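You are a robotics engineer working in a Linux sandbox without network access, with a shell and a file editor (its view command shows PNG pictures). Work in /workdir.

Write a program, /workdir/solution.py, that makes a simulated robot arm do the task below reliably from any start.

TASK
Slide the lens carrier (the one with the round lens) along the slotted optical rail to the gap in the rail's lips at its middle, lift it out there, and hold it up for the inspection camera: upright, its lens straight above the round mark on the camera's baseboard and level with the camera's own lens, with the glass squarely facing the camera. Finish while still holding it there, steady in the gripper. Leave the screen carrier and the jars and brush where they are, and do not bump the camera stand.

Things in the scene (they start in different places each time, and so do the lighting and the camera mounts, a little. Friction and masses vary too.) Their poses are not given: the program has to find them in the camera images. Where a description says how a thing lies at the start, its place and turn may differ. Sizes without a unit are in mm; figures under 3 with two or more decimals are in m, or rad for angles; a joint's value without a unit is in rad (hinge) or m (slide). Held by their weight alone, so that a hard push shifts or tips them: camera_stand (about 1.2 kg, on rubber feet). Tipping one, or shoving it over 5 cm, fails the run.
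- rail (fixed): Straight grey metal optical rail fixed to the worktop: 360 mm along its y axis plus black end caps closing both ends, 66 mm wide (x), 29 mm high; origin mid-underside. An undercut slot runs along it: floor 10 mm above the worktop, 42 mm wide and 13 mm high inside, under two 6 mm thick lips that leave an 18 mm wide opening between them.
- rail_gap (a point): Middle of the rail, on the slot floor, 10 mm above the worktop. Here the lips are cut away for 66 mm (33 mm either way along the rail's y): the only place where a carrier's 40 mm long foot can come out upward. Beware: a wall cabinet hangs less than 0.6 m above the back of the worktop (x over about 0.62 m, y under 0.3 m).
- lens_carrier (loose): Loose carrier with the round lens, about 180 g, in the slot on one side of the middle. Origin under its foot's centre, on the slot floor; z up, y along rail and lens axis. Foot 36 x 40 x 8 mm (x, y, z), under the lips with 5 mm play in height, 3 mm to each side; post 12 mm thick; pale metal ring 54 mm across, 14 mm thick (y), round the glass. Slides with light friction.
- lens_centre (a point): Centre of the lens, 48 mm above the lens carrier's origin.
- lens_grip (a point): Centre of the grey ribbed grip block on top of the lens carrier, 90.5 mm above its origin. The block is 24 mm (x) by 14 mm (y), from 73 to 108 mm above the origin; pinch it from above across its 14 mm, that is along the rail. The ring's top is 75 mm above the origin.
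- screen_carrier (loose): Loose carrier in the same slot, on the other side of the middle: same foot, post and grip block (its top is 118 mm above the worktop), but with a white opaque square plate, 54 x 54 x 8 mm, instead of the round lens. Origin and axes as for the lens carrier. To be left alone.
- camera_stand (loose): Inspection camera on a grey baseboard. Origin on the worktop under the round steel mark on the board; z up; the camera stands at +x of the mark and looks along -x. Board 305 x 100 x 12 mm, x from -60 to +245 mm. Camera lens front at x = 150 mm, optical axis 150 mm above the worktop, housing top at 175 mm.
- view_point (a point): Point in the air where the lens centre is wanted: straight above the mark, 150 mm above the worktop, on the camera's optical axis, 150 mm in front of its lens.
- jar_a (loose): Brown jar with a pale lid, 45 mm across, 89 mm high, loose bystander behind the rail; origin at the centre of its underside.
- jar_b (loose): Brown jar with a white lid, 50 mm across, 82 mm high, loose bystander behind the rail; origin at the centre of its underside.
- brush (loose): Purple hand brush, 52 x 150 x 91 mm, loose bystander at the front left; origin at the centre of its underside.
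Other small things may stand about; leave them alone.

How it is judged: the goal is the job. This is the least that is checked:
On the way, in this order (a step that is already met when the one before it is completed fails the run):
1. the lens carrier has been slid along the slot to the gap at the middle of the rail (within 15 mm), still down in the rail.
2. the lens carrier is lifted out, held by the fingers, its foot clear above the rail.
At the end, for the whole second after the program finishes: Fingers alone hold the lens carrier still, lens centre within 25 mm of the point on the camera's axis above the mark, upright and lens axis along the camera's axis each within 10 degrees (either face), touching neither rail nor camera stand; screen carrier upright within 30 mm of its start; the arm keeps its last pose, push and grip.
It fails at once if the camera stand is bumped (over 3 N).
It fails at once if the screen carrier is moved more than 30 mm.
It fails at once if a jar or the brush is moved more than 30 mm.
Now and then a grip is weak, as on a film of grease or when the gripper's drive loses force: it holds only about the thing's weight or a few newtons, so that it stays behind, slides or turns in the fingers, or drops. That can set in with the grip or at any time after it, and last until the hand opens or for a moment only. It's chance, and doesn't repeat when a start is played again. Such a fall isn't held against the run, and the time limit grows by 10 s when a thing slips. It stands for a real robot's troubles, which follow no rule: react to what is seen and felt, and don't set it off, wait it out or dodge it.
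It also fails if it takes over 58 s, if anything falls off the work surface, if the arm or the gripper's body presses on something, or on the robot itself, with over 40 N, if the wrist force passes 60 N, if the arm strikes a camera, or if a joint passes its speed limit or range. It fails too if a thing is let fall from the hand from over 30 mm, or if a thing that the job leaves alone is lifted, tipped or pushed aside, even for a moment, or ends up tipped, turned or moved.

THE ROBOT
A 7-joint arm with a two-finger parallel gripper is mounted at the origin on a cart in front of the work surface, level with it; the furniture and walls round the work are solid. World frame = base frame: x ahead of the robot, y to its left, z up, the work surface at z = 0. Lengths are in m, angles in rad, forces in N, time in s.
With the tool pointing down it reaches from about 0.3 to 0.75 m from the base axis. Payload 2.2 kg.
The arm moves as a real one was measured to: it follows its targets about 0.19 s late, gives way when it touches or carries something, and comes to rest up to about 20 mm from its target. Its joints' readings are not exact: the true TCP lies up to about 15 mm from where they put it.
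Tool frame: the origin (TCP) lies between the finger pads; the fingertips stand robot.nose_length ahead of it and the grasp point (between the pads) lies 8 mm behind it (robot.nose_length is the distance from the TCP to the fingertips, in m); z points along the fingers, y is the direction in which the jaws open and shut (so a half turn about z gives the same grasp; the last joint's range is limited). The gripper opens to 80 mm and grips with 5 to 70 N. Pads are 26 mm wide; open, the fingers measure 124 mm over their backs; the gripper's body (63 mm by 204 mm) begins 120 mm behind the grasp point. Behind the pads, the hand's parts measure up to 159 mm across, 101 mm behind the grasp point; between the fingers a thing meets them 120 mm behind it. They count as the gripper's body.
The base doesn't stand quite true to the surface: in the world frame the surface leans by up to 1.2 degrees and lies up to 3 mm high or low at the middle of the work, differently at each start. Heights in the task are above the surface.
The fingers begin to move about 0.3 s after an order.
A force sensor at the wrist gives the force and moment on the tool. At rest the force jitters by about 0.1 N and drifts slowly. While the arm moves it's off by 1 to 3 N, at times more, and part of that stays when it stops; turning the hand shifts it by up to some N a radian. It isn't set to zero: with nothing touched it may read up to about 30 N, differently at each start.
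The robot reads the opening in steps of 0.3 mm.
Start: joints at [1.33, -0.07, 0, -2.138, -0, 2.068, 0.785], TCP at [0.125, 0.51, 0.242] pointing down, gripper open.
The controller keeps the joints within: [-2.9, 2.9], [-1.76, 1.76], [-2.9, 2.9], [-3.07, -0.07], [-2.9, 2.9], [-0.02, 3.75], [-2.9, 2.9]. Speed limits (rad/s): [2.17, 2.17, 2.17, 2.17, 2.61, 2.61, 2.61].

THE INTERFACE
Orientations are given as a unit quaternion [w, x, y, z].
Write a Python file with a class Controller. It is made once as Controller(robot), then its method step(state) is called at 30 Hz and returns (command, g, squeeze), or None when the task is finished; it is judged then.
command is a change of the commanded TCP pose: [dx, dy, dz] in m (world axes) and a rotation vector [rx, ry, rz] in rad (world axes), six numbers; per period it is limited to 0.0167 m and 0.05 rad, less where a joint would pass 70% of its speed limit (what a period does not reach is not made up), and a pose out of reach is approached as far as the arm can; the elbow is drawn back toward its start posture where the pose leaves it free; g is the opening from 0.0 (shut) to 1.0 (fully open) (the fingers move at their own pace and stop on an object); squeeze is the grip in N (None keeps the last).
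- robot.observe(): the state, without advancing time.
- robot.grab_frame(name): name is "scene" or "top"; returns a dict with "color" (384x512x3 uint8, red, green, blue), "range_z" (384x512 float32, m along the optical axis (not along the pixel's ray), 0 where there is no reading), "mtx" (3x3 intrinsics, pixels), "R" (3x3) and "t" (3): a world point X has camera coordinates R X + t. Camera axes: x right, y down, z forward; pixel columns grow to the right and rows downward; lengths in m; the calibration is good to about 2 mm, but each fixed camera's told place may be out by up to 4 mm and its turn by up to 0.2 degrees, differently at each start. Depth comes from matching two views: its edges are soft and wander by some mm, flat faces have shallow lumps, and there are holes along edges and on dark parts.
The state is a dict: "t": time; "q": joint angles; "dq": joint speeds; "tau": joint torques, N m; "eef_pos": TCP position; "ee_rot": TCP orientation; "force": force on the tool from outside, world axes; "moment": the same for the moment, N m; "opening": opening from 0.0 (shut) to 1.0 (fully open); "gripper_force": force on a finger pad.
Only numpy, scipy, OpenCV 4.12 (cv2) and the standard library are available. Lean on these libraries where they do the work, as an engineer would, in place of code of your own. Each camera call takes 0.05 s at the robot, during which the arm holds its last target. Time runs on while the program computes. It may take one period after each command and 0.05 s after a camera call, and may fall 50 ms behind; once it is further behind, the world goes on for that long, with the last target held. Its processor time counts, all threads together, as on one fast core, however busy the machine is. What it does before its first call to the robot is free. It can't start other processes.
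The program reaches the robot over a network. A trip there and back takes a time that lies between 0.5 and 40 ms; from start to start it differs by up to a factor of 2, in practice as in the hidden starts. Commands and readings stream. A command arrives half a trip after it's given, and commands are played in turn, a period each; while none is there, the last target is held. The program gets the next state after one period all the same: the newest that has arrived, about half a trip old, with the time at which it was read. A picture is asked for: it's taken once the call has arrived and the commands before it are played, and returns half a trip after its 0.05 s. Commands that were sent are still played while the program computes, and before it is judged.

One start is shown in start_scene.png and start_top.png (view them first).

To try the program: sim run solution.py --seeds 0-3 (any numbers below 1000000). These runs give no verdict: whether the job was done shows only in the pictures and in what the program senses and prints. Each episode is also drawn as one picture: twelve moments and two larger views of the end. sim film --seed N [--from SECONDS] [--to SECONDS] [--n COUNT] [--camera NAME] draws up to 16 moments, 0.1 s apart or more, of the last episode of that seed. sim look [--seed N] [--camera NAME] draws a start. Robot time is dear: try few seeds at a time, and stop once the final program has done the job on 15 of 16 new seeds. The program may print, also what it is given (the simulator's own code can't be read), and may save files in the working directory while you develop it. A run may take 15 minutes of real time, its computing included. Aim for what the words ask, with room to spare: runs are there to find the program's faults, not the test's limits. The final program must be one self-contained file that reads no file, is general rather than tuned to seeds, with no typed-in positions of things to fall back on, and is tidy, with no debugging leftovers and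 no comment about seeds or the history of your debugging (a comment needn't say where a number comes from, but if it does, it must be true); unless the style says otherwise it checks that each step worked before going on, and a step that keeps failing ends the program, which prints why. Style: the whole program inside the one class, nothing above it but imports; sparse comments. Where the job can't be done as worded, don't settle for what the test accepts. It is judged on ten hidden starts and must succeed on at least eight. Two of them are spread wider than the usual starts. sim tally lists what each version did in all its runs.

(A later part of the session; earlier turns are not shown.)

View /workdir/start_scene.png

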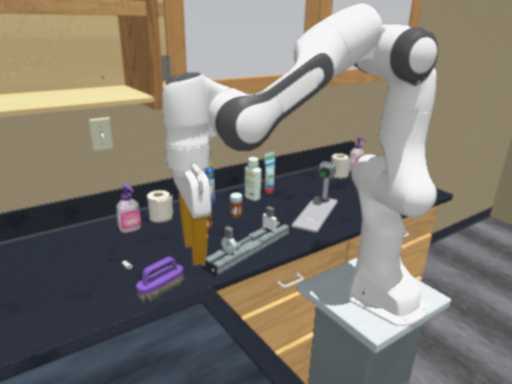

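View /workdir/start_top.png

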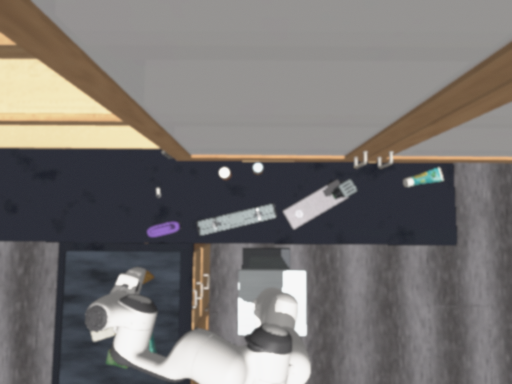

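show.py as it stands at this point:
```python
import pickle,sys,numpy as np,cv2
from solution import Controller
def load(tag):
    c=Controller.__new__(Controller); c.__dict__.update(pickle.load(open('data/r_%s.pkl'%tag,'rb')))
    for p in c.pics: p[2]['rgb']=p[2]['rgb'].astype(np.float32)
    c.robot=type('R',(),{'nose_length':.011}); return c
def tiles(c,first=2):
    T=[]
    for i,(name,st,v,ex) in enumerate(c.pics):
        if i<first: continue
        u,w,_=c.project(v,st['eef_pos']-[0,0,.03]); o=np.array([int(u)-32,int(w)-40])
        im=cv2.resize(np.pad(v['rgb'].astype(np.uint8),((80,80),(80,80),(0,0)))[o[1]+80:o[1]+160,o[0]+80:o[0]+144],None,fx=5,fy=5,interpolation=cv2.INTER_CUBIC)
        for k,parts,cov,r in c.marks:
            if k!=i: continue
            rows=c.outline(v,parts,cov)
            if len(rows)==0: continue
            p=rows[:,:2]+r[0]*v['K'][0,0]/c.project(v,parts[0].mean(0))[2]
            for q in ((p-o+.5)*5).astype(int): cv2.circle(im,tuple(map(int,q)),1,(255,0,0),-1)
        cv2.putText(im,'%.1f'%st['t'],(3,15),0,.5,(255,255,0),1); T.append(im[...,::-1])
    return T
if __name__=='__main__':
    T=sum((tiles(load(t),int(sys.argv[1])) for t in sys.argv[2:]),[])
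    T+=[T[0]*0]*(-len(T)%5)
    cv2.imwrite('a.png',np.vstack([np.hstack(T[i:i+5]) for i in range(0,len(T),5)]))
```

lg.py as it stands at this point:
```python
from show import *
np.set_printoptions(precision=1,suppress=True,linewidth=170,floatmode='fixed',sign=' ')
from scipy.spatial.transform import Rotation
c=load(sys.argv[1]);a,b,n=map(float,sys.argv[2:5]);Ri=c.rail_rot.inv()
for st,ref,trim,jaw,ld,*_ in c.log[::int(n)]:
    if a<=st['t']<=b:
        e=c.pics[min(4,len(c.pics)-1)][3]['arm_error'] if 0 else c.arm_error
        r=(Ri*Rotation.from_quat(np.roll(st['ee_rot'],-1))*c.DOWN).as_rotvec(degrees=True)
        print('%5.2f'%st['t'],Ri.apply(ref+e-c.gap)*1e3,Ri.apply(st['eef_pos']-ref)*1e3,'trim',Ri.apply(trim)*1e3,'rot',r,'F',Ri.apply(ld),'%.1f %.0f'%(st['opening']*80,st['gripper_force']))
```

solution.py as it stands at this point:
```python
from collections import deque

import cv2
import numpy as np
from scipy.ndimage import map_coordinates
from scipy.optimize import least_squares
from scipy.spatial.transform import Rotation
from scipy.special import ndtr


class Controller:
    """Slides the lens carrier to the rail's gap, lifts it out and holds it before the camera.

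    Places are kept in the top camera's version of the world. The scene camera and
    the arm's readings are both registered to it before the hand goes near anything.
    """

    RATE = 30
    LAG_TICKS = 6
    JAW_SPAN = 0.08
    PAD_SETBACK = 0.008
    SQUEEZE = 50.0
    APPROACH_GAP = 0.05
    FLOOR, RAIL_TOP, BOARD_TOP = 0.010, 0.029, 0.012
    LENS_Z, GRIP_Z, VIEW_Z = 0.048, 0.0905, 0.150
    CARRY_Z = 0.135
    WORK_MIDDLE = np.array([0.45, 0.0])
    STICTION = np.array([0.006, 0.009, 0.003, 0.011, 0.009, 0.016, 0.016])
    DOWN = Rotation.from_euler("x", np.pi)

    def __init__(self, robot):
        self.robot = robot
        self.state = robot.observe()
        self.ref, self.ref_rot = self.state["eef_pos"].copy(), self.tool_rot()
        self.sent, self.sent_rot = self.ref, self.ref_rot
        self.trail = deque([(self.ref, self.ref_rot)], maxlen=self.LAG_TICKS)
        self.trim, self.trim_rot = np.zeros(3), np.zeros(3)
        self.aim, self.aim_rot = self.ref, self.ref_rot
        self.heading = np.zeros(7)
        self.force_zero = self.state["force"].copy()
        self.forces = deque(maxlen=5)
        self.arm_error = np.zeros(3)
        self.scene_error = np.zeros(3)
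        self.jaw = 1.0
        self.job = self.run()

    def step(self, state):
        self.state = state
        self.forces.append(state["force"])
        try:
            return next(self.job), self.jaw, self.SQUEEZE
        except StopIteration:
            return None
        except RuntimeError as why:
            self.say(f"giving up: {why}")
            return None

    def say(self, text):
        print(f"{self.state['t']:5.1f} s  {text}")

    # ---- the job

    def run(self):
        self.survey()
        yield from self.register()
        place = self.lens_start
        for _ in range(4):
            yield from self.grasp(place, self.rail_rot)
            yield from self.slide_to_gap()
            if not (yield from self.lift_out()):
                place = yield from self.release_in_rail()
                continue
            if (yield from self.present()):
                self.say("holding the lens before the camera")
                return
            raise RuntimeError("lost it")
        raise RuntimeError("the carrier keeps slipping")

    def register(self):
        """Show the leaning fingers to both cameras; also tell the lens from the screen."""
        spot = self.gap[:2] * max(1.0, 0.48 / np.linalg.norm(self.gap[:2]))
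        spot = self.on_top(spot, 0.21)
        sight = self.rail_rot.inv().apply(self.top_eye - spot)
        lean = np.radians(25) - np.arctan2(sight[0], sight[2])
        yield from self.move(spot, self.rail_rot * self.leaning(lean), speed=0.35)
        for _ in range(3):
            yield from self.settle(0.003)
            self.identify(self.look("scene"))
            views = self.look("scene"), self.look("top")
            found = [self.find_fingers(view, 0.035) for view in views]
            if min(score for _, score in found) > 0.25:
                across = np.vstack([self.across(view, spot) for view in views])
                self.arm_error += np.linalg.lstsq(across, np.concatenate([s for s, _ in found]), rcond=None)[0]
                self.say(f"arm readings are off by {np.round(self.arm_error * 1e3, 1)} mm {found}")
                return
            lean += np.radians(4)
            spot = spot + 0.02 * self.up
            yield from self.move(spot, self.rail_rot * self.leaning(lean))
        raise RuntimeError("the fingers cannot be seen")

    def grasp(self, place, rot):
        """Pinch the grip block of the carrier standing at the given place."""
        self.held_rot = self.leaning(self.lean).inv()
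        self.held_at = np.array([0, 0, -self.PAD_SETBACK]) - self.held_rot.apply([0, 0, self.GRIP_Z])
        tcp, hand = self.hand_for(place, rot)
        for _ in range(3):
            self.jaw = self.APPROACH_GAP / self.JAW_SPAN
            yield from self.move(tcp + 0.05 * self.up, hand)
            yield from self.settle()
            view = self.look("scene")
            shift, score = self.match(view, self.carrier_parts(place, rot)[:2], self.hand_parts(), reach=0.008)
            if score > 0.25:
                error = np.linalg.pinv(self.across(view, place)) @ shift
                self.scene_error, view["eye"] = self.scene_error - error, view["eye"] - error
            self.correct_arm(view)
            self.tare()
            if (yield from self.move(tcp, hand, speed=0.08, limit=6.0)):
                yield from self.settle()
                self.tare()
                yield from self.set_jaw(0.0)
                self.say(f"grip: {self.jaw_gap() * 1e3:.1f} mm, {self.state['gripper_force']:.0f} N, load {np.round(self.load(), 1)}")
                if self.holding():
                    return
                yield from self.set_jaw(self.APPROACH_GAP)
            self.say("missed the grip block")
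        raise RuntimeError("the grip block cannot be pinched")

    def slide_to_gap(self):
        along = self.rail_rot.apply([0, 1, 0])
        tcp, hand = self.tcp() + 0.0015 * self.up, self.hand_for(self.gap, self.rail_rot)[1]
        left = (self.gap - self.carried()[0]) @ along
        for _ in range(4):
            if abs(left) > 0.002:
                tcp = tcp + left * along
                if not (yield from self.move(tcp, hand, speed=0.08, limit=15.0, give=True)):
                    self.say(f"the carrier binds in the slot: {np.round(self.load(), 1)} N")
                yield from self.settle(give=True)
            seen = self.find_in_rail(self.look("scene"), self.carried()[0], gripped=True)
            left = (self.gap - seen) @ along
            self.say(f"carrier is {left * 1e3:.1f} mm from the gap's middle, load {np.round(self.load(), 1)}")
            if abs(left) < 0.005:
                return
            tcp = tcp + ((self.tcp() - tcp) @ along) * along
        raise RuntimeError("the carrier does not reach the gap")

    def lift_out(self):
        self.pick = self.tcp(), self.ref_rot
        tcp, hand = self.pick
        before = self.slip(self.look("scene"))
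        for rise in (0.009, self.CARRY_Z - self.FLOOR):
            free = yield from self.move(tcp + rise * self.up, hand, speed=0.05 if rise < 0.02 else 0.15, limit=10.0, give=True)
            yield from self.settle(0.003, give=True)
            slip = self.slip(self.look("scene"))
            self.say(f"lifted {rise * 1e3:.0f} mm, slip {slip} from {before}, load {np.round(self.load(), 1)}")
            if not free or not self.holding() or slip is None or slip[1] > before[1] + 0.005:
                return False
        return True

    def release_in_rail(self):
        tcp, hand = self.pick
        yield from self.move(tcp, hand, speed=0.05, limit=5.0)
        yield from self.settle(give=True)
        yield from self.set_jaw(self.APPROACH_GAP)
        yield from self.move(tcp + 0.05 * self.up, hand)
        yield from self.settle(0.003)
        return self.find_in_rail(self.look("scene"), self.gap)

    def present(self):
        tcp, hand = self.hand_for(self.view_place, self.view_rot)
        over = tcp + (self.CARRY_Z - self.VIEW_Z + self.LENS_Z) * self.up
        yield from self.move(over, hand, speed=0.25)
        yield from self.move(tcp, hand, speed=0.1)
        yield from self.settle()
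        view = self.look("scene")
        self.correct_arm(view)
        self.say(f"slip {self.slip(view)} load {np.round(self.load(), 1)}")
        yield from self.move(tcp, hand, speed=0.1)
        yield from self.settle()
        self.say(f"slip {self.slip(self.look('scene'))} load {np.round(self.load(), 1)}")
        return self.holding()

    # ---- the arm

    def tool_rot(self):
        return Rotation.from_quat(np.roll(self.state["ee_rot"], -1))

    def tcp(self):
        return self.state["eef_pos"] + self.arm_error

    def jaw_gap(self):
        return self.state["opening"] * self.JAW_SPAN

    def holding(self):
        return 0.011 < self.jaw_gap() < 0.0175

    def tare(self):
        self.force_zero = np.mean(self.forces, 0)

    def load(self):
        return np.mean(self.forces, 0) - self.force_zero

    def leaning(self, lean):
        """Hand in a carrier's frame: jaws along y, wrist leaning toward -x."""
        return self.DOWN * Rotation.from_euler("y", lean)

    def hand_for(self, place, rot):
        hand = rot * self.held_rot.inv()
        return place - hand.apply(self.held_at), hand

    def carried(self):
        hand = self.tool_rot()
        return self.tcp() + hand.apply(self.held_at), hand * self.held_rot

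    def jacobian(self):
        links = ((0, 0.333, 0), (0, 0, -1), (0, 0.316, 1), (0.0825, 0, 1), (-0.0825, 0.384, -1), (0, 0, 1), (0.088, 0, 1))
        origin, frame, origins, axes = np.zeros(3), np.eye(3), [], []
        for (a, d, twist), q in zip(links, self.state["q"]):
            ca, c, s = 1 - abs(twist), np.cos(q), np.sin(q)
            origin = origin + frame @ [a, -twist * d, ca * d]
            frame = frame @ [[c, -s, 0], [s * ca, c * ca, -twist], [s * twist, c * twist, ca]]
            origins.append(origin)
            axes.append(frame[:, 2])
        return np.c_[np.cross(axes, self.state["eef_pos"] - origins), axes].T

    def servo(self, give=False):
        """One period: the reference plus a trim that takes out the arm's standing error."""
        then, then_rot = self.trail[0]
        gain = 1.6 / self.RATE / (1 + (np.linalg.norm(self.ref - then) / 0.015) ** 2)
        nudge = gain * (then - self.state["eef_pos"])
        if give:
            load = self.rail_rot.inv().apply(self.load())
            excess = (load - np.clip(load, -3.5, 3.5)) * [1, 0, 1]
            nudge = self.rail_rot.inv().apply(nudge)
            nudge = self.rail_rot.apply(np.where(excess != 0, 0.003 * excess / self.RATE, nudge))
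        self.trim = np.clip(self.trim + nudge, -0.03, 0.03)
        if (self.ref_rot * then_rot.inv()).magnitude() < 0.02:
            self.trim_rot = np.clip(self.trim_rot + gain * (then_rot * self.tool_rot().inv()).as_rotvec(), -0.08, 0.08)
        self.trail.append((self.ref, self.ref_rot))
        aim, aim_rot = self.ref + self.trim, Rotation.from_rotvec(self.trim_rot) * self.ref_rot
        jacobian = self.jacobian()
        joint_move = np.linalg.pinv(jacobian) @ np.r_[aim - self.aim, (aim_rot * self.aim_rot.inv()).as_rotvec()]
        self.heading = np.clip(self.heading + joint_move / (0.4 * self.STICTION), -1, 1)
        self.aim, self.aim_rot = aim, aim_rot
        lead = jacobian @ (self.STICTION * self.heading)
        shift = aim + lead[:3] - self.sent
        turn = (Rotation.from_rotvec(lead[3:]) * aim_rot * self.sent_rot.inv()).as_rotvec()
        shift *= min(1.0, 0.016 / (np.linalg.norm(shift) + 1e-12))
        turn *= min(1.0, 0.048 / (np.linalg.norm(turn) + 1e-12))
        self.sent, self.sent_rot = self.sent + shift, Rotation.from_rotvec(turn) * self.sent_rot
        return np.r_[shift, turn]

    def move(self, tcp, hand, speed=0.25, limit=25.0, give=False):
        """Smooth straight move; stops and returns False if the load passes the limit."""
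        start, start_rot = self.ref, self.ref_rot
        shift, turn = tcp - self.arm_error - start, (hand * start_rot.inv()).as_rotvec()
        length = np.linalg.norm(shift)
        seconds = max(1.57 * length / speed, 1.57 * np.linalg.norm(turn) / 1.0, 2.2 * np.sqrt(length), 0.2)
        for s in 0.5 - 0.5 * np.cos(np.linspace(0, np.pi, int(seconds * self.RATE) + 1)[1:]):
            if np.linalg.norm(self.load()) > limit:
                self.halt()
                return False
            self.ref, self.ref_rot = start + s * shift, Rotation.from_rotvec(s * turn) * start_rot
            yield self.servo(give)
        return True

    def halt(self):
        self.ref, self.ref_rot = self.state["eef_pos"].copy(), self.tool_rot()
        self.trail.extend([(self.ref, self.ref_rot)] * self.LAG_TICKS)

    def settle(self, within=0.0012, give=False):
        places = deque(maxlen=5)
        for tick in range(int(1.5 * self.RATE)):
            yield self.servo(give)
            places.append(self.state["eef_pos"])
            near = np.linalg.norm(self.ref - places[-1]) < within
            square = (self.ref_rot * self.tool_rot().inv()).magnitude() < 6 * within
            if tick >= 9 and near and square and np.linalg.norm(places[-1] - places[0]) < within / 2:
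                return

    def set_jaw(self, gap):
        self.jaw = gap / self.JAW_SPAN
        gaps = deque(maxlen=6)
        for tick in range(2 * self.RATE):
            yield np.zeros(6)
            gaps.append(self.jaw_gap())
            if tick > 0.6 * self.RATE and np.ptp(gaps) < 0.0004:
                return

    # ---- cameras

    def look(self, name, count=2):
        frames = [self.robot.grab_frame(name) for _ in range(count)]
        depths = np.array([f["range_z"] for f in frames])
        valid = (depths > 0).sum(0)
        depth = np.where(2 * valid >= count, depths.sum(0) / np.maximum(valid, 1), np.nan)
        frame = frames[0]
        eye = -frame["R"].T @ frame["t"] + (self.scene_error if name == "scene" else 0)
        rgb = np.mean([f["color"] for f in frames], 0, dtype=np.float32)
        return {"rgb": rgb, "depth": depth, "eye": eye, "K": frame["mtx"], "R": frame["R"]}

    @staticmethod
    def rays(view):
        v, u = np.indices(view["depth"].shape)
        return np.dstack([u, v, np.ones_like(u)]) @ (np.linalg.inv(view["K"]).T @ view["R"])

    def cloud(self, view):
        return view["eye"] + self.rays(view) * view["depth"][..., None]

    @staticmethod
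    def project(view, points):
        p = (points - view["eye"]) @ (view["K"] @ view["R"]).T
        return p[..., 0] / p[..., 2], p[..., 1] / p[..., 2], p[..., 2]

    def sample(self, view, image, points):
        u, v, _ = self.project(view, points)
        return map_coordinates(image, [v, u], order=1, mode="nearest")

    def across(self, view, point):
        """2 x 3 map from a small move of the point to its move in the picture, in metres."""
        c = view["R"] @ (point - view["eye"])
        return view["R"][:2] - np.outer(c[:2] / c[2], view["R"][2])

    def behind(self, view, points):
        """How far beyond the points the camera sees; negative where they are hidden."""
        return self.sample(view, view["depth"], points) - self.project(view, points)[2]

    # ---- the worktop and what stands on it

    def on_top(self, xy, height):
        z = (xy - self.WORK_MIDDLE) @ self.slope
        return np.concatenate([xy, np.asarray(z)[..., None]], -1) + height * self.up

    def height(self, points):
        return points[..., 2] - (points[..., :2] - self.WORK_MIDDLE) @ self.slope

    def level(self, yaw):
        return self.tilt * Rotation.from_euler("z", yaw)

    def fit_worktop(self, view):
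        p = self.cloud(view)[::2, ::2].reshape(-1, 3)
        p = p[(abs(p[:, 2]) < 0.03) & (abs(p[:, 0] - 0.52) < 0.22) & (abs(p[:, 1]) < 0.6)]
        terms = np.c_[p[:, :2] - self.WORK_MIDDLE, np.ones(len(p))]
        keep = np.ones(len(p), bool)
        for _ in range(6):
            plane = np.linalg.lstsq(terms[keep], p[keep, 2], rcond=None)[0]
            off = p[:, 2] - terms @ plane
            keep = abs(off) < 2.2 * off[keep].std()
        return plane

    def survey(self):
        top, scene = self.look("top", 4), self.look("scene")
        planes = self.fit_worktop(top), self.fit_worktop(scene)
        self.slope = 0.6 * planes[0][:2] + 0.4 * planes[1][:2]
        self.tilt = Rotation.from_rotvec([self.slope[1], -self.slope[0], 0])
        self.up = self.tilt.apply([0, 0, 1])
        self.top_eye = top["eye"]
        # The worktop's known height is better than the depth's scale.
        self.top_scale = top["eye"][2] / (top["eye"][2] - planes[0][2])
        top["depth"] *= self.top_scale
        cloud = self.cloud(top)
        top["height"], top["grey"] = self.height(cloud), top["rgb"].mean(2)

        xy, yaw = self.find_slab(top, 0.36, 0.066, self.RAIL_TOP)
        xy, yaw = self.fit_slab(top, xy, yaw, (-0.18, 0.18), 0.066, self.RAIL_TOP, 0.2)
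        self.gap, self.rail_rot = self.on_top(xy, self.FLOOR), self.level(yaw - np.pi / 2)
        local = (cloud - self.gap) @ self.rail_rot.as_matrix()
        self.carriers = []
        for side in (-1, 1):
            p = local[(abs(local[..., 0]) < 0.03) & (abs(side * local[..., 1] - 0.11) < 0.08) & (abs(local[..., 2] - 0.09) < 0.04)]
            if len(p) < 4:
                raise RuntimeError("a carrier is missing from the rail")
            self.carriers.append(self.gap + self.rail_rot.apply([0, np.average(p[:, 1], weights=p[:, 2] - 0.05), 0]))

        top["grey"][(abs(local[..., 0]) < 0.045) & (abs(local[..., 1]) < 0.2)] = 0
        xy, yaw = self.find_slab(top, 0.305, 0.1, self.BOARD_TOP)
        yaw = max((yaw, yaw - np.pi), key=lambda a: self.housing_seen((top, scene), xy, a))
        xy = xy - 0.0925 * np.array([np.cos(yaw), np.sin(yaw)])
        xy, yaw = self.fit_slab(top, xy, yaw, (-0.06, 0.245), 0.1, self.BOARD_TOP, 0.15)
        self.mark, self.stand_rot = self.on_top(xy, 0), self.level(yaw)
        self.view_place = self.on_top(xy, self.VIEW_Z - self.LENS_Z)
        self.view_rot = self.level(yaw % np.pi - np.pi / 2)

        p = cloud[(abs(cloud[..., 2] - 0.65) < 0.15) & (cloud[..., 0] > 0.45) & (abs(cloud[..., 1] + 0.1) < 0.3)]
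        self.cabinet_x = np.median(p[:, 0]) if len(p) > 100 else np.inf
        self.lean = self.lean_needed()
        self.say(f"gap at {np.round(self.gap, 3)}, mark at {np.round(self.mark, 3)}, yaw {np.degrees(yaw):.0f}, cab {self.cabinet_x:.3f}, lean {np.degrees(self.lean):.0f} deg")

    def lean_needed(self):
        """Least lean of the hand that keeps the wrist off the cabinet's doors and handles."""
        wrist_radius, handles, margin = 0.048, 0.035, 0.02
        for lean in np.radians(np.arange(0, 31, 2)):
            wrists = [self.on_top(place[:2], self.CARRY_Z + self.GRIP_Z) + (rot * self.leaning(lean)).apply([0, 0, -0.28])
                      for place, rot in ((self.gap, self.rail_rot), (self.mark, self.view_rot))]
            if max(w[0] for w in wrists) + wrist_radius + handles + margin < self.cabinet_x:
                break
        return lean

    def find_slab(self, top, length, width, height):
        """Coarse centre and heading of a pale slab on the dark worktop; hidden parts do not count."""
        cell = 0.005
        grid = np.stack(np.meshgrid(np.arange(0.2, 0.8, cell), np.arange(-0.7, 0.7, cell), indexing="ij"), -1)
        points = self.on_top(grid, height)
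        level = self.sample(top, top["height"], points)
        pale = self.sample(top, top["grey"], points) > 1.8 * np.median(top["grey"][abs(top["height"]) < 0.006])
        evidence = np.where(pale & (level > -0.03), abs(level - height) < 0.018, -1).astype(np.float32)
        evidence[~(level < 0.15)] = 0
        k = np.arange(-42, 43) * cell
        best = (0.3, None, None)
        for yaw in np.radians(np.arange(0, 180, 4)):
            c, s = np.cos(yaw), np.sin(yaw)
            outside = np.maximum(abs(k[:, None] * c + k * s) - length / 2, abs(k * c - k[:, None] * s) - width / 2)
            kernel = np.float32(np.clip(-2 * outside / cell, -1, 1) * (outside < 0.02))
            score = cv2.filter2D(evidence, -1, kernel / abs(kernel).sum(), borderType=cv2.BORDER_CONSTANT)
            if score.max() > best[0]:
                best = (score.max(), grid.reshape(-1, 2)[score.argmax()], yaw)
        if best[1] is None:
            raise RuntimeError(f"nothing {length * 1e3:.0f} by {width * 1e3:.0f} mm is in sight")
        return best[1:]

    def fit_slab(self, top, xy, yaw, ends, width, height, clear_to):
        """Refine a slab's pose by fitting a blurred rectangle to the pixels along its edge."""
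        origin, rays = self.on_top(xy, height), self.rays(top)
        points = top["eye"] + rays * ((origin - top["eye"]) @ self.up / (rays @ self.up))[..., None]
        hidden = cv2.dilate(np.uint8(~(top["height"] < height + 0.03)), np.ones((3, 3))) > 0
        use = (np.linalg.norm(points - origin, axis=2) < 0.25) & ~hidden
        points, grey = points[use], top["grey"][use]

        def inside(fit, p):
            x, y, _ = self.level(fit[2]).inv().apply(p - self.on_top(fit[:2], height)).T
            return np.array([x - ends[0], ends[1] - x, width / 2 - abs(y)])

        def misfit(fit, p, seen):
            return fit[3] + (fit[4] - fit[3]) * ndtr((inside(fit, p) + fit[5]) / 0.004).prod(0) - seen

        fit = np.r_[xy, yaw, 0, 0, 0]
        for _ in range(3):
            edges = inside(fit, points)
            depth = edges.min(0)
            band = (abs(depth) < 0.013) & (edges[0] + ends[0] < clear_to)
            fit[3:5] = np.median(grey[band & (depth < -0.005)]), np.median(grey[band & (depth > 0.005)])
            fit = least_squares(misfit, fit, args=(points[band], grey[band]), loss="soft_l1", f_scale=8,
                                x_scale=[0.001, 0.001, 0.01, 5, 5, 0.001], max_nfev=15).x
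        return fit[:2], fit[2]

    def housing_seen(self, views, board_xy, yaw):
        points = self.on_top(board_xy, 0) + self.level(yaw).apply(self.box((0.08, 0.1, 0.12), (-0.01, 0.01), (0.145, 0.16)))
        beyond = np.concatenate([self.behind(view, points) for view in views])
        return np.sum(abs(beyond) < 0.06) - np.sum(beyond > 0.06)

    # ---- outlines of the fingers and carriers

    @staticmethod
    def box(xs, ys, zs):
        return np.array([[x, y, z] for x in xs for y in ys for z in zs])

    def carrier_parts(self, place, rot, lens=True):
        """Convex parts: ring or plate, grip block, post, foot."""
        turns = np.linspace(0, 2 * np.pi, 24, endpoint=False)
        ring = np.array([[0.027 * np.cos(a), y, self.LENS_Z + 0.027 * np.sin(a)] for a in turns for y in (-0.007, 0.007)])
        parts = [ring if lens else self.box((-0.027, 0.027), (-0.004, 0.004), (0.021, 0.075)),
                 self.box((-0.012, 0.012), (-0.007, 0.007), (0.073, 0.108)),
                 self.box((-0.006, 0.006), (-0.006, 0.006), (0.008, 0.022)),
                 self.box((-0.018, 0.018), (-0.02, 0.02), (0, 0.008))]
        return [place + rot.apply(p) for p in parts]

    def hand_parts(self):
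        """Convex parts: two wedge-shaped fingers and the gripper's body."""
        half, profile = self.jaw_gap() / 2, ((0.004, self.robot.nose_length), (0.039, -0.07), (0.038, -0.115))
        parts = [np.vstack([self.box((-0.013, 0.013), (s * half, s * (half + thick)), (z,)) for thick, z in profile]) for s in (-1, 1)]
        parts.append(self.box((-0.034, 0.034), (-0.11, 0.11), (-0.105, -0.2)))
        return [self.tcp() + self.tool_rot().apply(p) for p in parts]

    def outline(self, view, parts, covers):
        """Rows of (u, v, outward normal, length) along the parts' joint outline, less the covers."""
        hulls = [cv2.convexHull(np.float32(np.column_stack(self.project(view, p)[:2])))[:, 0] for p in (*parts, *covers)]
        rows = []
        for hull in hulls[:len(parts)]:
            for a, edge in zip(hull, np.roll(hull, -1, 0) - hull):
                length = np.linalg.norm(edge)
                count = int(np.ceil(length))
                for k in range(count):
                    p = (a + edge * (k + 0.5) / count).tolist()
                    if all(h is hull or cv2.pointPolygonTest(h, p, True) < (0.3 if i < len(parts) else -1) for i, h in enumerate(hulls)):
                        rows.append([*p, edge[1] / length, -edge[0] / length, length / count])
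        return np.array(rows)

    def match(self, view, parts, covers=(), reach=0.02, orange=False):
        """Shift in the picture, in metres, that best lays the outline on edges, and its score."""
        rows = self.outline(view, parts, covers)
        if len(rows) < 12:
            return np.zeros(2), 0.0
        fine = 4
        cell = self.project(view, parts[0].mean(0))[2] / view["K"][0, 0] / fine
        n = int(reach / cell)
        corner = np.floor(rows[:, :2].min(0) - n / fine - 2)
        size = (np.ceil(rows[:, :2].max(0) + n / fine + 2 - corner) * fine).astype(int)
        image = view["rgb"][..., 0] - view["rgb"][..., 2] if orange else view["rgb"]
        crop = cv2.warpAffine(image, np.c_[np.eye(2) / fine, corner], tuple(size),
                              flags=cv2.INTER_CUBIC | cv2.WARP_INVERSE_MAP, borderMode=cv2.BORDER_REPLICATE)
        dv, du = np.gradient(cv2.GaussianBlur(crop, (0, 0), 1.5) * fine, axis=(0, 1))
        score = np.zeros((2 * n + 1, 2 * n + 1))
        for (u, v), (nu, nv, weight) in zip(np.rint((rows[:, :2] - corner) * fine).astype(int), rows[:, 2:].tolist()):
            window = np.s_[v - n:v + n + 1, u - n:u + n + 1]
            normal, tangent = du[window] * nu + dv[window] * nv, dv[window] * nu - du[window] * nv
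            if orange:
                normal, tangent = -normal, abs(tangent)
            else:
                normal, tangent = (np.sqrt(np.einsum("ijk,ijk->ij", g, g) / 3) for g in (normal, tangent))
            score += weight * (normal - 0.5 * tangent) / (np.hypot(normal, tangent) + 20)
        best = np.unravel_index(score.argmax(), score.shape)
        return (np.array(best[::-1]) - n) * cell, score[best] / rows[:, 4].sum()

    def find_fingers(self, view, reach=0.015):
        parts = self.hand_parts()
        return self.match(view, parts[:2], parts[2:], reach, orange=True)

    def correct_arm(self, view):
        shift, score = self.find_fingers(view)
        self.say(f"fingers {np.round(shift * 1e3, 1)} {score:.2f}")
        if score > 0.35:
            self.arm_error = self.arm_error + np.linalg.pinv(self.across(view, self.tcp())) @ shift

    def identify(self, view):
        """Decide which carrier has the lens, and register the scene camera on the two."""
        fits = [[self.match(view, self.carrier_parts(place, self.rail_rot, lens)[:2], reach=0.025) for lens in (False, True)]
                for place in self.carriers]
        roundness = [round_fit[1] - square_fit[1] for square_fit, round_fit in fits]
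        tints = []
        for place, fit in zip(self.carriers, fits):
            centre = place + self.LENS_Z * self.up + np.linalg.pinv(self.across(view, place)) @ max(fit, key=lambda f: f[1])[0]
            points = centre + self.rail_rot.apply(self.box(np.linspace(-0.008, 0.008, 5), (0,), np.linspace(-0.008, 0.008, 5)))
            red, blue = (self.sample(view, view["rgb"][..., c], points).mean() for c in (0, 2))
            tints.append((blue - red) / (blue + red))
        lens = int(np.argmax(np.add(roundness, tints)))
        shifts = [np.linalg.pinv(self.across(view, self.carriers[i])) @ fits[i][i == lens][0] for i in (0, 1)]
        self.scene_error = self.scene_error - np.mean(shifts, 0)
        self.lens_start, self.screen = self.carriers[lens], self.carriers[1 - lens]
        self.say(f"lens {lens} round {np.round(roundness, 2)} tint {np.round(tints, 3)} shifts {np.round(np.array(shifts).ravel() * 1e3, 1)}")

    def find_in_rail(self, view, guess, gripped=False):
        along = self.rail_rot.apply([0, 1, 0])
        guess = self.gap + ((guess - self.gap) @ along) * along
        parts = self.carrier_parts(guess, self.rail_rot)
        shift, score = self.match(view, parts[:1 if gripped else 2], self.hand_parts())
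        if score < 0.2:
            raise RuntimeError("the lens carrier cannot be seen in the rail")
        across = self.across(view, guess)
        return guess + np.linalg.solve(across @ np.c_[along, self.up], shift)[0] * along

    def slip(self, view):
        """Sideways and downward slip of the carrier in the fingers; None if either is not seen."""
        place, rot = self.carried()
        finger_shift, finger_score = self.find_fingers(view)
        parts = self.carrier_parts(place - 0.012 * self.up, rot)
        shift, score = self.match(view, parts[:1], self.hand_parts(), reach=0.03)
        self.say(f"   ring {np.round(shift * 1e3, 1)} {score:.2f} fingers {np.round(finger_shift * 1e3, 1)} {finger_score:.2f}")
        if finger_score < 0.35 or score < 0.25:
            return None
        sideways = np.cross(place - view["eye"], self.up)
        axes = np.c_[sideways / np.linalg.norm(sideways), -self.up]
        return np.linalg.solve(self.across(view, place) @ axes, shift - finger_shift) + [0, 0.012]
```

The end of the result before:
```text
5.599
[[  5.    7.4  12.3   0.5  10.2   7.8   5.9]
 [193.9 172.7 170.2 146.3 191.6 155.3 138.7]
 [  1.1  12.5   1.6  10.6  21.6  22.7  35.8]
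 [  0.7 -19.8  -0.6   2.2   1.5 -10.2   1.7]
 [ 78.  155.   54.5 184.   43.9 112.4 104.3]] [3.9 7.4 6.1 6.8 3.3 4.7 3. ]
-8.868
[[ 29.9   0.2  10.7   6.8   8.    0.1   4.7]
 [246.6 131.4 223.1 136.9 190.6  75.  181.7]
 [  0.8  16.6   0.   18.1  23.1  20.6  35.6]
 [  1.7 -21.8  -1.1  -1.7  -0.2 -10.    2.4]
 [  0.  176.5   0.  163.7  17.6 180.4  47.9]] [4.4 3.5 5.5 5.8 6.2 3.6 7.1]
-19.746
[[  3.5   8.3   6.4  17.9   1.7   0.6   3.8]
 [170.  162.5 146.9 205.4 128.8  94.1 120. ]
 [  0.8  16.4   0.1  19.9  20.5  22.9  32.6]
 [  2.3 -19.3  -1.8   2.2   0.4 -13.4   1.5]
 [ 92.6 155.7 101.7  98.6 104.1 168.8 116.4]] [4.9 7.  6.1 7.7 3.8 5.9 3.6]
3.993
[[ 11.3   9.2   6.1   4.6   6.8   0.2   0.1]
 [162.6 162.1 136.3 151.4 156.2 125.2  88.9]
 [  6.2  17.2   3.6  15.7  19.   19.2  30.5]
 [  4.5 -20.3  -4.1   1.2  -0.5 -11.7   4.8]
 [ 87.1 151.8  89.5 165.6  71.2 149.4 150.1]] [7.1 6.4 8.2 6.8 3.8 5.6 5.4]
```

```bash
cd /workdir; python3 - <<'E'
s=open('solution.py').read()
def rep(a,b):
    global s
    assert s.count(a)==1,a
    s=s.replace(a,b)
rep('    LAG_TICKS = 6\n','    DELAY_TICKS, SMOOTHING, GAIN, WIDTH = 4, 0.2, 1.5, 1.0\n')
rep('[0.006, 0.009, 0.003, 0.011, 0.009, 0.016, 0.016]','[0.002, 0.012, 0.001, 0.012, 0.016, 0.018, 0.026]')
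rep('''        self.trail = deque([(self.ref, self.ref_rot)], maxlen=self.LAG_TICKS)
''','''        self.trail = deque([(self.ref, self.ref_rot)], maxlen=self.DELAY_TICKS)
        self.due, self.due_rot = self.ref, self.ref_rot
''')
a=s.index('        then, then_rot = self.trail[0]');b=s.index('        if give:')
s=s[:a]+'''        then, then_rot = self.trail[0]
        self.due = self.due + self.SMOOTHING * (then - self.due)
        self.due_rot = Rotation.from_rotvec(self.SMOOTHING * (then_rot * self.due_rot.inv()).as_rotvec()) * self.due_rot
        under_way = np.linalg.norm(self.ref - self.due) / 0.015 + (self.ref_rot * self.due_rot.inv()).magnitude() / 0.04
        gain = self.GAIN / self.RATE / (1 + under_way ** 2)
        nudge = gain * (self.due - self.state["eef_pos"])
'''+s[b:]
rep('''        if (self.ref_rot * then_rot.inv()).magnitude() < 0.02:
            self.trim_rot = np.clip(self.trim_rot + gain * (then_rot * ''','''        self.trim_rot = np.clip(self.trim_rot + gain * (self.due_rot * ''')
rep('(0.4 * self.STICTION)','(self.WIDTH * self.STICTION)')
rep('''        self.trail.extend([(self.ref, self.ref_rot)] * self.LAG_TICKS)''','''        self.due, self.due_rot = self.ref, self.ref_rot
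        self.trail.extend([(self.ref, self.ref_rot)] * self.DELAY_TICKS)''')
rep('2.2 * np.sqrt(length), 0.2)','4 * np.sqrt(length), 0.2)')
open('solution.py','w').write(s)
E
cat > mini.py <<'E'
import numpy as np,itertools
from solution import Controller
exec(open('ident.py').read().split("q0=")[0])
def run(par,bs):
    q=np.array([0.39,-0.1,-0.1,-2.4,0,2.3,0.68]);qc=q.copy();v=np.zeros(7);P,R,_=kin(q)
    m=np.array([8,8,8,8,6,4,4])*1e-3;cc=np.array([.18,.16,.16,.16,.16,.13,.13]);b=bs*np.array([3,15,2,16,20,22,33])*1e-3;g=np.array([0,-20,0,0,0,-10,0])*1e-3;d=np.array([8,15,8,15,7,14,11]);q=q-g
    def st(t):
        p,r,_=kin(q);return dict(t=t,q=q.copy(),eef_pos=p,ee_rot=np.roll(r.as_quat(),1),force=np.zeros(3))
    class C(Controller):
        def run(s):
            p=np.array([.45,.15,.2]);s.e=[];s.T=[]
            yield from s.move(p,s.DOWN);yield from s.settle()
            for dp,sp in (([-.03,.12,-.06],.25),([0,0,-.05],.08),([.03,-.12,0],.08),([0,0,.009],.05),([0,0,.115],.15),([0,0,-.1],.15),([0,0,-.025],.03),([0,0,.05],.25)):
                p=p+dp;yield from s.move(p,s.DOWN,sp);t=s.state['t'];yield from s.settle(.002);s.T.append(s.state['t']-t);s.e.append(np.linalg.norm(s.state['eef_pos']-p)*1e3)
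    for k,x in par.items(): setattr(C,k,x)
    c=C(type('R',(),{'observe':staticmethod(lambda:st(0))}));H=[qc.copy()]*30;t=0;dt=1/90
    while (o:=c.step(st(t))) is not None:
        P=P+o[0][:3];R=Ro.from_rotvec(o[0][3:])*R
        a,bb,J=kin(qc);qc=qc+np.linalg.pinv(J)@np.r_[P-a,(R*bb.inv()).as_rotvec()]
        for _ in range(3):
            H.append(qc);u=np.array([H[-1-int(d[j]*.9)][j] for j in range(7)]);p=m*v+dt*(u-q-g);v=np.sign(p)*np.maximum(abs(p)-dt*b,0)/(m+dt*cc);q=q+dt*v
        t+=1/30
    return np.mean(c.T),np.mean(c.e),np.max(c.e)
for D,G,W in itertools.product((3,4,5),(1.,1.5,2.2),(.5,1,2)):
    print(D,G,W,*[np.array(run(dict(DELAY_TICKS=D,GAIN=G,WIDTH=W),bs)) for bs in (.7,1,1.4)])
E
python3 mini.py
```

```text
3 1.0 0.5 [1.15 2.17 3.72] [0.82 1.83 3.6 ] [0.96 1.82 2.06]
3 1.0 1 [1.21 3.01 5.29] [0.97 2.68 6.19] [1.01 1.73 2.17]
3 1.0 2 [1.3  2.99 6.84] [0.93 2.44 5.67] [1.03 1.66 2.02]
3 1.5 0.5 [1.24 1.76 2.84] [0.8  1.4  3.33] [0.98 2.19 5.09]
3 1.5 1 [1.2  2.54 6.37] [1.26 2.57 4.54] [1.08 2.46 5.39]
3 1.5 2 [1.38 3.71 7.62] [1.33 2.68 5.3 ] [1.29 3.6  8.1 ]
3 2.2 0.5 [1.34 3.21 5.35] [1.15 1.31 2.1 ] [1.29 2.55 5.21]
3 2.2 1 [1.29 3.77 7.17] [1.35 3.1  4.9 ] [1.35 3.08 5.3 ]
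3 2.2 2 [1.33 3.06 6.39] [1.35 3.98 6.02] [1.35 3.95 6.1 ]
4 1.0 0.5 [1.13 2.04 3.24] [0.86 1.92 3.57] [1.04 1.93 2.44]
4 1.0 1 [1.21 2.85 5.06] [0.86 1.96 4.3 ] [1.08 1.85 2.51]
4 1.0 2 [1.23 2.68 6.21] [0.98 2.21 4.63] [1.1  1.83 2.38]
4 1.5 0.5 [1.24 1.83 3.2 ] [0.83 1.46 3.81] [0.87 1.84 3.4 ]
4 1.5 1 [1.23 2.19 4.15] [1.03 2.36 4.27] [0.97 2.08 4.05]
4 1.5 2 [1.25 3.32 5.81] [1.18 2.27 4.87] [1.24 3.03 6.51]
4 2.2 0.5 [1.29 3.17 6.55] [0.95 1.46 2.5 ] [1.12 2.16 3.35]
4 2.2 1 [1.18 2.79 5.08] [1.26 2.76 5.34] [1.24 2.46 4.29]
4 2.2 2 [1.35 3.12 5.94] [1.27 3.44 5.27] [1.32 3.2  6.22]
5 1.0 0.5 [1.17 1.85 3.15] [0.98 2.01 3.57] [1.15 2.03 2.75]
5 1.0 1 [1.29 2.86 4.69] [0.92 1.83 3.37] [1.15 1.97 2.79]
5 1.0 2 [1.23 2.68 5.8 ] [0.86 1.59 1.97] [1.17 1.91 2.71]
5 1.5 0.5 [1.1  1.89 2.77] [0.83 1.8  3.23] [0.85 1.67 1.97]
5 1.5 1 [1.31 2.34 4.18] [1.01 2.58 4.38] [0.91 1.85 3.02]
5 1.5 2 [1.25 2.89 4.66] [1.2  2.47 6.23] [1.23 2.78 5.41]
5 2.2 0.5 [0.95 2.43 4.2 ] [0.82 1.47 1.95] [1.07 2.13 3.45]
5 2.2 1 [1.05 2.75 5.18] [1.14 2.45 5.45] [1.11 2.52 4.07]
5 2.2 2 [1.25 2.99 5.45] [1.19 2.89 5.32] [1.31 3.66 6.53]
```

```bash
cd /workdir; cat > t5.py <<'E'
from show import *
c=load('5.599');T=[]
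for i,(name,st,v,ex) in enumerate(c.pics):
    if st['opening']>.3: continue
    c.state=st;c.__dict__.update(ex)
    u,w,z=c.project(v,c.tcp()-[0,0,.025]);
    im=cv2.getRectSubPix(v['rgb'],(32,52),(float(u),float(w)));im=cv2.resize(im,None,fx=6,fy=6,interpolation=cv2.INTER_CUBIC).clip(0,255).astype(np.uint8)
    for y in range(0,312,24): im[y,::6]=(255,0,0)
    cv2.putText(im,'%.1f %.0f'%(st['t'],c.height(c.tcp())*1e3),(3,15),0,.5,(255,255,0),1);T.append(im[...,::-1])
T+=[T[0]*0]*(-len(T)%8)
cv2.imwrite('a.png',np.vstack([np.hstack(T[i:i+8]) for i in range(0,len(T),8)]))
E
python3 t5.py; python3 lg.py 5.599 31.5 42 7
```

View /workdir/a.png

```text
31.62 [  3.0   2.1  82.1] [ 0.3 -1.1  1.2] trim [ 0.4 -0.2  5.6] rot [-0.0 -0.1 -0.1] F [ 0.0 -0.1 -0.2] 41.6 0
31.85 [  3.0   2.1  82.1] [ 0.3 -1.1  1.2] trim [ 0.4 -0.2  5.6] rot [-0.0 -0.1 -0.1] F [ 0.0 -0.1 -0.2] 18.7 0
32.08 [  3.0   2.1  82.5] [ 0.2 -1.1  0.9] trim [ 0.4 -0.1  5.6] rot [-0.0 -0.1 -0.1] F [ 0.1 -0.1 -0.5] 11.9 50
32.68 [  3.1   1.0  92.0] [ 0.1 -0.0 -8.6] trim [ 0.4  0.2  5.2] rot [-0.0 -0.1 -0.1] F [ 0.1 -0.2 -0.7] 11.9 50
32.92 [  3.1   1.0  92.3] [ 4.3  0.7 -2.8] trim [-0.5  0.2  6.4] rot [ 0.0 -0.5 -0.1] F [ 0.2 -0.3 -2.4] 11.9 50
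33.15 [  3.1   1.0  92.3] [ 4.1  0.8  1.6] trim [-2.1 -0.1  6.3] rot [ 0.0 -0.4 -0.1] F [-0.1 -0.2 -1.9] 11.9 50
33.38 [  3.1   1.0  92.3] [ 1.6  0.5  1.1] trim [-3.2 -0.3  5.7] rot [-0.0  0.1  0.0] F [-0.3 -0.0 -2.0] 11.9 50
33.81 [  3.1   1.0  95.8] [-0.1  0.3 -3.1] trim [-3.3 -0.4  5.5] rot [-0.1  0.4  0.1] F [ 0.6 -0.1 -2.0] 11.9 50
34.04 [   3.1    1.0  117.1] [  0.0   0.1 -23.8] trim [-3.3 -0.5  5.7] rot [-0.0  0.3  0.1] F [ 1.0 -0.1 -2.4] 11.9 50
34.27 [   3.1    1.0  150.3] [  2.0  -0.1 -39.6] trim [-3.3 -0.5  6.5] rot [ 0.0 -0.0 -0.0] F [-0.3 -0.2 -2.5] 11.9 50
34.51 [   3.1    1.0  183.6] [  3.3  -0.0 -37.0] trim [-3.6 -0.5  7.3] rot [ 0.1 -0.2 -0.0] F [ 0.0 -0.1 -2.1] 11.9 50
34.74 [   3.1    1.0  204.8] [  2.5   0.0 -21.3] trim [-3.9 -0.5  8.0] rot [ 0.2 -0.4 -0.1] F [ 0.2 -0.1 -1.8] 11.9 50
34.98 [   3.1    1.0  208.3] [ 1.2 -0.1  0.3] trim [-4.4 -0.5  8.0] rot [ 0.3 -0.5 -0.1] F [-0.1 -0.4 -1.5] 11.9 50
35.21 [   3.1    1.0  208.3] [-0.3 -0.2  6.0] trim [-4.5 -0.4  6.0] rot [ 0.3 -0.3 -0.1] F [-0.2 -0.4 -1.7] 11.9 50
35.44 [   3.1    1.0  208.3] [-1.9 -0.4  4.7] trim [-4.0 -0.3  4.0] rot [ 0.3  0.1 -0.1] F [-0.1 -0.3 -1.9] 11.9 39
35.67 [   3.1    1.0  208.3] [-2.9 -0.6 -0.5] trim [-3.1 -0.1  3.3] rot [ 0.2  0.7 -0.1] F [ 0.2 -0.3 -2.0] 12.2 36
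35.91 [   3.1    1.0  208.3] [-3.2 -0.7 -2.2] trim [-1.9  0.2  4.0] rot [ 0.2  0.8 -0.1] F [ 0.2 -0.3 -2.1] 12.2 36
36.33 [   3.1    1.0  208.0] [-0.3 -0.3 -1.0] trim [-1.3  0.4  4.7] rot [ 0.2  0.3  0.0] F [-0.0 -0.2 -1.8] 12.2 36
36.56 [   3.1    1.0  205.6] [-0.2 -0.2  1.3] trim [-1.2  0.4  5.1] rot [ 0.1  0.3  0.1] F [-0.1 -0.3 -1.8] 12.2 36
36.79 [   3.1    1.0  201.2] [-2.6 -0.2  3.2] trim [-0.9  0.5  5.2] rot [ 0.0  0.6  0.1] F [ 0.2 -0.4 -1.5] 12.2 36
37.02 [   3.1    1.0  194.8] [-4.9 -0.6  2.3] trim [ 0.6  0.6  6.0] rot [-0.1  0.9  0.2] F [-0.2 -0.2 -1.9] 12.2 36
37.26 [   3.1    1.0  186.6] [-3.6 -0.5  4.6] trim [ 1.9  0.8  7.0] rot [-0.1  0.7  0.2] F [-0.1 -0.3 -1.8] 12.2 36
37.49 [   3.1    1.0  177.1] [-2.3 -0.4  7.5] trim [ 2.8  0.9  7.4] rot [-0.0  0.4  0.2] F [ 0.1 -0.2 -1.7] 12.2 36
37.73 [   3.1    1.0  166.4] [-1.6 -0.3  9.3] trim [ 3.3  1.0  7.4] rot [-0.0  0.2  0.2] F [ 0.1 -0.2 -2.2] 12.2 36
37.96 [   3.1    1.0  155.0] [-1.3 -0.3 10.2] trim [ 3.7  1.1  7.4] rot [-0.0  0.1  0.2] F [ 0.1 -0.1 -2.0] 12.2 36
38.19 [   3.1    1.0  143.3] [-1.2 -0.3 10.5] trim [ 4.0  1.2  7.2] rot [-0.1  0.1  0.2] F [-0.2 -0.4 -1.9] 12.2 36
38.42 [   3.1    1.0  131.7] [-1.1 -0.3 10.4] trim [ 4.3  1.3  7.1] rot [-0.1  0.0  0.2] F [-0.0 -0.3 -1.9] 12.2 36
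38.66 [   3.1    1.0  120.6] [-1.1 -0.3  9.9] trim [ 4.5  1.4  7.0] rot [-0.1  0.0  0.2] F [-0.0 -0.3 -1.9] 12.2 36
38.89 [   3.1    1.0  110.3] [-1.1 -0.2  8.9] trim [ 4.8  1.4  6.9] rot [-0.1  0.0  0.2] F [-0.1 -0.1 -2.0] 12.2 36
39.12 [   3.1    1.0  101.3] [-1.0 -0.3  7.5] trim [ 5.1  1.5  6.9] rot [-0.1 -0.0  0.2] F [-0.2 -0.1 -2.0] 12.2 36
39.36 [  3.1   1.0  93.9] [-0.8 -0.3  5.8] trim [ 5.4  1.6  7.0] rot [-0.2 -0.0  0.1] F [-0.2 -0.1 -2.3] 12.2 36
39.59 [  3.1   1.0  88.3] [ 1.3 -0.2  6.9] trim [ 5.4  1.7  6.9] rot [-0.1 -0.4  0.1] F [ 0.2 -0.5  0.6] 12.2 36
39.83 [  3.1   1.0  84.8] [ 3.6  0.0  9.2] trim [ 4.5  1.7  5.2] rot [-0.1 -0.7  0.0] F [ 0.6 -0.8  2.0] 12.2 36
40.06 [  8.3   1.2  92.2] [ 0.0  0.0  0.0] trim [ 3.0  1.7  3.2] rot [-0.1 -1.0  0.0] F [ 0.6 -1.0  5.0] 11.6 50
40.29 [  8.3   1.2  92.2] [ 2.2  0.5  0.7] trim [ 2.8  1.6  4.2] rot [-0.0 -1.4  0.1] F [-0.1 -0.8  1.1] 11.6 50
40.52 [  8.3   1.2  92.2] [ 3.0  0.9  1.3] trim [ 1.7  1.3  3.7] rot [-0.0 -1.5  0.1] F [ 0.1 -0.3 -2.1] 11.6 50
40.76 [  8.3   1.2  92.2] [ 3.0  0.9  1.3] trim [ 0.6  1.0  3.3] rot [-0.0 -1.5  0.1] F [ 0.0 -0.3 -2.1] 11.6 50
40.99 [  8.3   1.2  92.2] [ 2.9  0.9  1.3] trim [-0.5  0.6  2.8] rot [-0.0 -1.5  0.1] F [-0.0 -0.3 -2.1] 11.6 50
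41.23 [  8.3   1.2  92.2] [ 1.8  0.7  0.9] trim [-1.4  0.3  2.4] rot [-0.0 -1.2  0.1] F [-0.1 -0.4 -2.1] 11.6 50
41.46 [  8.3   1.2  92.2] [ 0.6  0.6  0.4] trim [-1.8  0.1  2.1] rot [-0.1 -1.0  0.1] F [-0.1 -0.5 -2.1] 11.6 50
41.69 [  8.3   1.2  92.2] [-0.0  0.5 -0.0] trim [-1.8  0.0  2.1] rot [-0.1 -1.0  0.1] F [ 0.3 -0.3 -2.1] 11.6 50
41.92 [  8.3   1.2  92.2] [-0.1  0.5 -0.0] trim [-1.8  0.0  2.1] rot [-0.1 -1.0  0.1] F [ 0.3 -0.3 -2.0] 12.5 23
```

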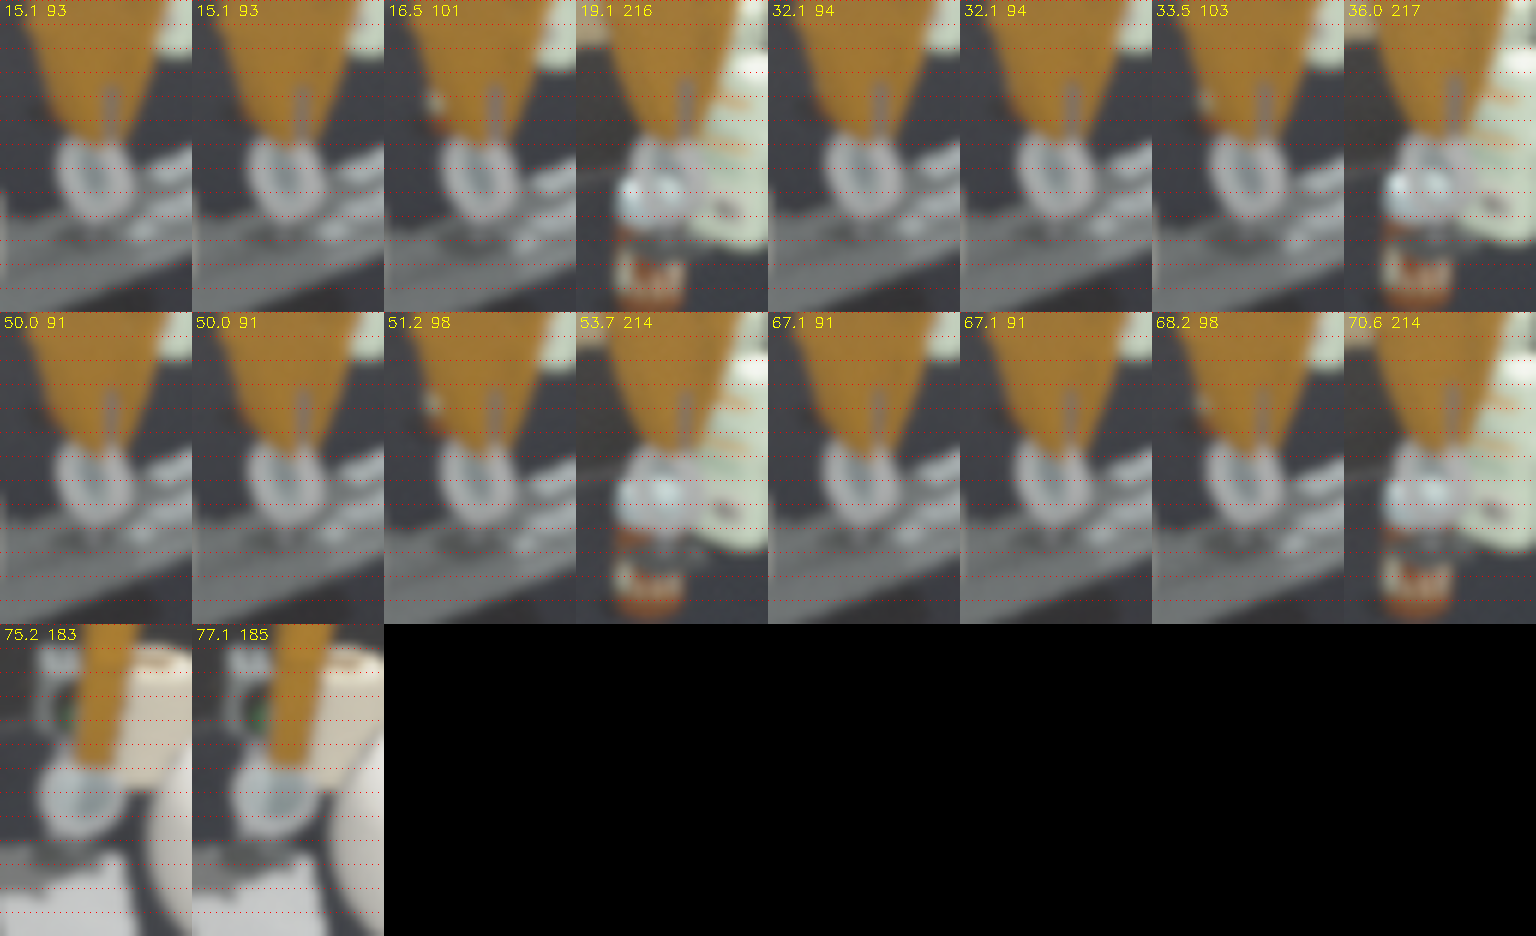

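```bash
cd /workdir; cat > t6.py <<'E'
from show import *
from scipy.spatial.transform import Rotation
import glob,time
np.set_printoptions(precision=1,suppress=True,linewidth=170)
def depth_match(self, view, parts, reach):
    u, v, z = self.project(view, parts[0].mean(0))
    cell = z / view["K"][0, 0]
    n, half = int(reach / cell), 28
    corner = np.array([int(u), int(v)]) - half
    def filled(shapes, margin):
        mask = np.zeros((2 * (half + margin),) * 2, np.uint8)
        for shape in shapes:
            hull = cv2.convexHull(np.int32(16 * (np.column_stack(self.project(view, shape)[:2]) - corner + margin)))
            cv2.fillConvexPoly(mask, hull, 255, cv2.LINE_AA, 4)
        return np.float32(mask) / 255
    beyond = view["depth"][corner[1] - n:corner[1] + 2 * half + n, corner[0] - n:corner[0] + 2 * half + n] - z
    evidence = np.float32((abs(beyond - 0.015) < 0.06) * 1.0 - (beyond > 0.12)) * (1 - filled(self.hand_parts(), n))
    shape = filled(parts, 0)
    score = cv2.matchTemplate(evidence, shape, cv2.TM_CCORR) / shape.sum()
    score = cv2.resize(score, None, fx=3, fy=3, interpolation=cv2.INTER_CUBIC)
    best = np.unravel_index(score.argmax(), score.shape)
    return ((np.array(best[::-1]) - 1) / 3 - n) * cell, score[best]
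for f in sorted(glob.glob('data/r_*.pkl')):
    c=load(f[7:-4])
    for i,(name,st,v,ex) in enumerate(c.pics):
        if st['opening']>.3 or st['eef_pos'][2]<.15: continue
        c.state=st;c.__dict__.update(ex);pl,rot=c.carried()
        fs,fsc=c.find_fingers(v)
        if fsc>.35: c.arm_error=c.arm_error+np.linalg.pinv(c.across(v,c.tcp()))@fs;pl,rot=c.carried()
        R=[]
        for a in np.radians(np.arange(-16,17,4)):
            r=rot*Rotation.from_euler('y',a);p=pl+rot.apply([0,0,.048])-r.apply([0,0,.048]);P=c.carrier_parts(p,r)
            R.append((*depth_match(c,v,[P[0],*P[2:]],.04),np.degrees(a)))
        b=max(R,key=lambda r:r[1]);d=np.linalg.pinv(c.across(v,pl))@R[4][0]
        s,sc=c.match(v,c.carrier_parts(pl+d,rot)[:1],c.hand_parts(),.005)
        print(f[7:-4],'%.1f'%st['t'],'fing %.2f'%fsc,'depth',R[4][0]*1e3,'%.2f'%R[4][1],'turn %.0f %.2f'%(b[2],b[1]),'colour',(s+R[4][0])*1e3,'%.2f'%sc)
E
python3 t6.py
```

```text
-0.293 18.6 fing 0.48 depth [2.4 2.4] 0.49 turn -12 0.49 colour [-1.2  3.2] 0.59
-0.293 23.2 fing 0.51 depth [ 2.6 -1.3] 0.49 turn -4 0.49 colour [-2.3  3.6] 0.54
-0.293 25.0 fing 0.51 depth [-1.3  1.3] 0.53 turn -4 0.53 colour [-2.3  5.3] 0.57
-0.650 18.0 fing 0.48 depth [-2.3  3.5] 0.44 turn 4 0.45 colour [-2.3  1.7] 0.56
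-0.650 22.1 fing 0.60 depth [-1.3  1.3] 0.41 turn 4 0.42 colour [-2.2  6. ] 0.65
-0.650 22.8 fing 0.60 depth [-2.5  1.3] 0.48 turn 4 0.48 colour [-2.5  6. ] 0.65
-19.746 18.1 fing 0.46 depth [0.  1.1] 0.48 turn 8 0.49 colour [-1.7 -0.6] 0.45
-19.746 22.9 fing 0.46 depth [ 1.3 -6.6] 0.40 turn -4 0.41 colour [-0.7 -1.6] 0.29
-19.746 24.8 fing 0.47 depth [ 1.3 -2.6] 0.49 turn -8 0.51 colour [-1.6  2.3] 0.44
-8.980 19.2 fing 0.53 depth [2.2 7.8] 0.43 turn -4 0.44 colour [-0.3  6.9] 0.44
-8.980 24.7 fing 0.52 depth [1.4 5.6] 0.52 turn 4 0.53 colour [-2.8  6.7] 0.26
-8.980 26.6 fing 0.53 depth [0. 7.] 0.62 turn 12 0.64 colour [ 4.2 11.2] 0.22
3.993 19.1 fing 0.56 depth [2.2 2.2] 0.55 turn 12 0.56 colour [-2.7  3. ] 0.47
3.993 24.4 fing 0.12 depth [-28.8 -40.6] 0.02 turn -16 0.02 colour [-28.8 -35.6] 0.35
3.993 25.8 fing 0.10 depth [-22.2  34. ] 0.00 turn -12 0.00 colour [-27.1  38.9] 0.04
4.727 18.4 fing 0.49 depth [-1.2  1.2] 0.52 turn 4 0.52 colour [-2.9  1.2] 0.34
4.727 22.9 fing 0.46 depth [-5.5 -9.7] 0.44 turn 0 0.44 colour [-5.5 -5.5] 0.39
4.727 24.7 fing 0.45 depth [-6.9 -6.9] 0.45 turn 4 0.45 colour [-4.8 -2.8] 0.45
5.599 19.1 fing 0.50 depth [ 2.3 -3.5] 0.48 turn 4 0.48 colour [-0.3  0. ] 0.19
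5.599 36.0 fing 0.49 depth [ 2.3 -1.2] 0.50 turn 8 0.51 colour [-2.   3.2] 0.20
5.599 53.7 fing 0.50 depth [0.  1.2] 0.52 turn 8 0.53 colour [-4.3  3.8] 0.31
5.599 70.6 fing 0.50 depth [-1.2 -6.9] 0.40 turn 0 0.40 colour [-5.5 -2.6] 0.26
5.599 75.2 fing 0.53 depth [-2.6 -2.6] 0.60 turn -4 0.61 colour [-4.6  1.3] 0.51
5.599 77.1 fing 0.53 depth [-1.3 -2.6] 0.51 turn -4 0.51 colour [-6.2  1.3] 0.49
```

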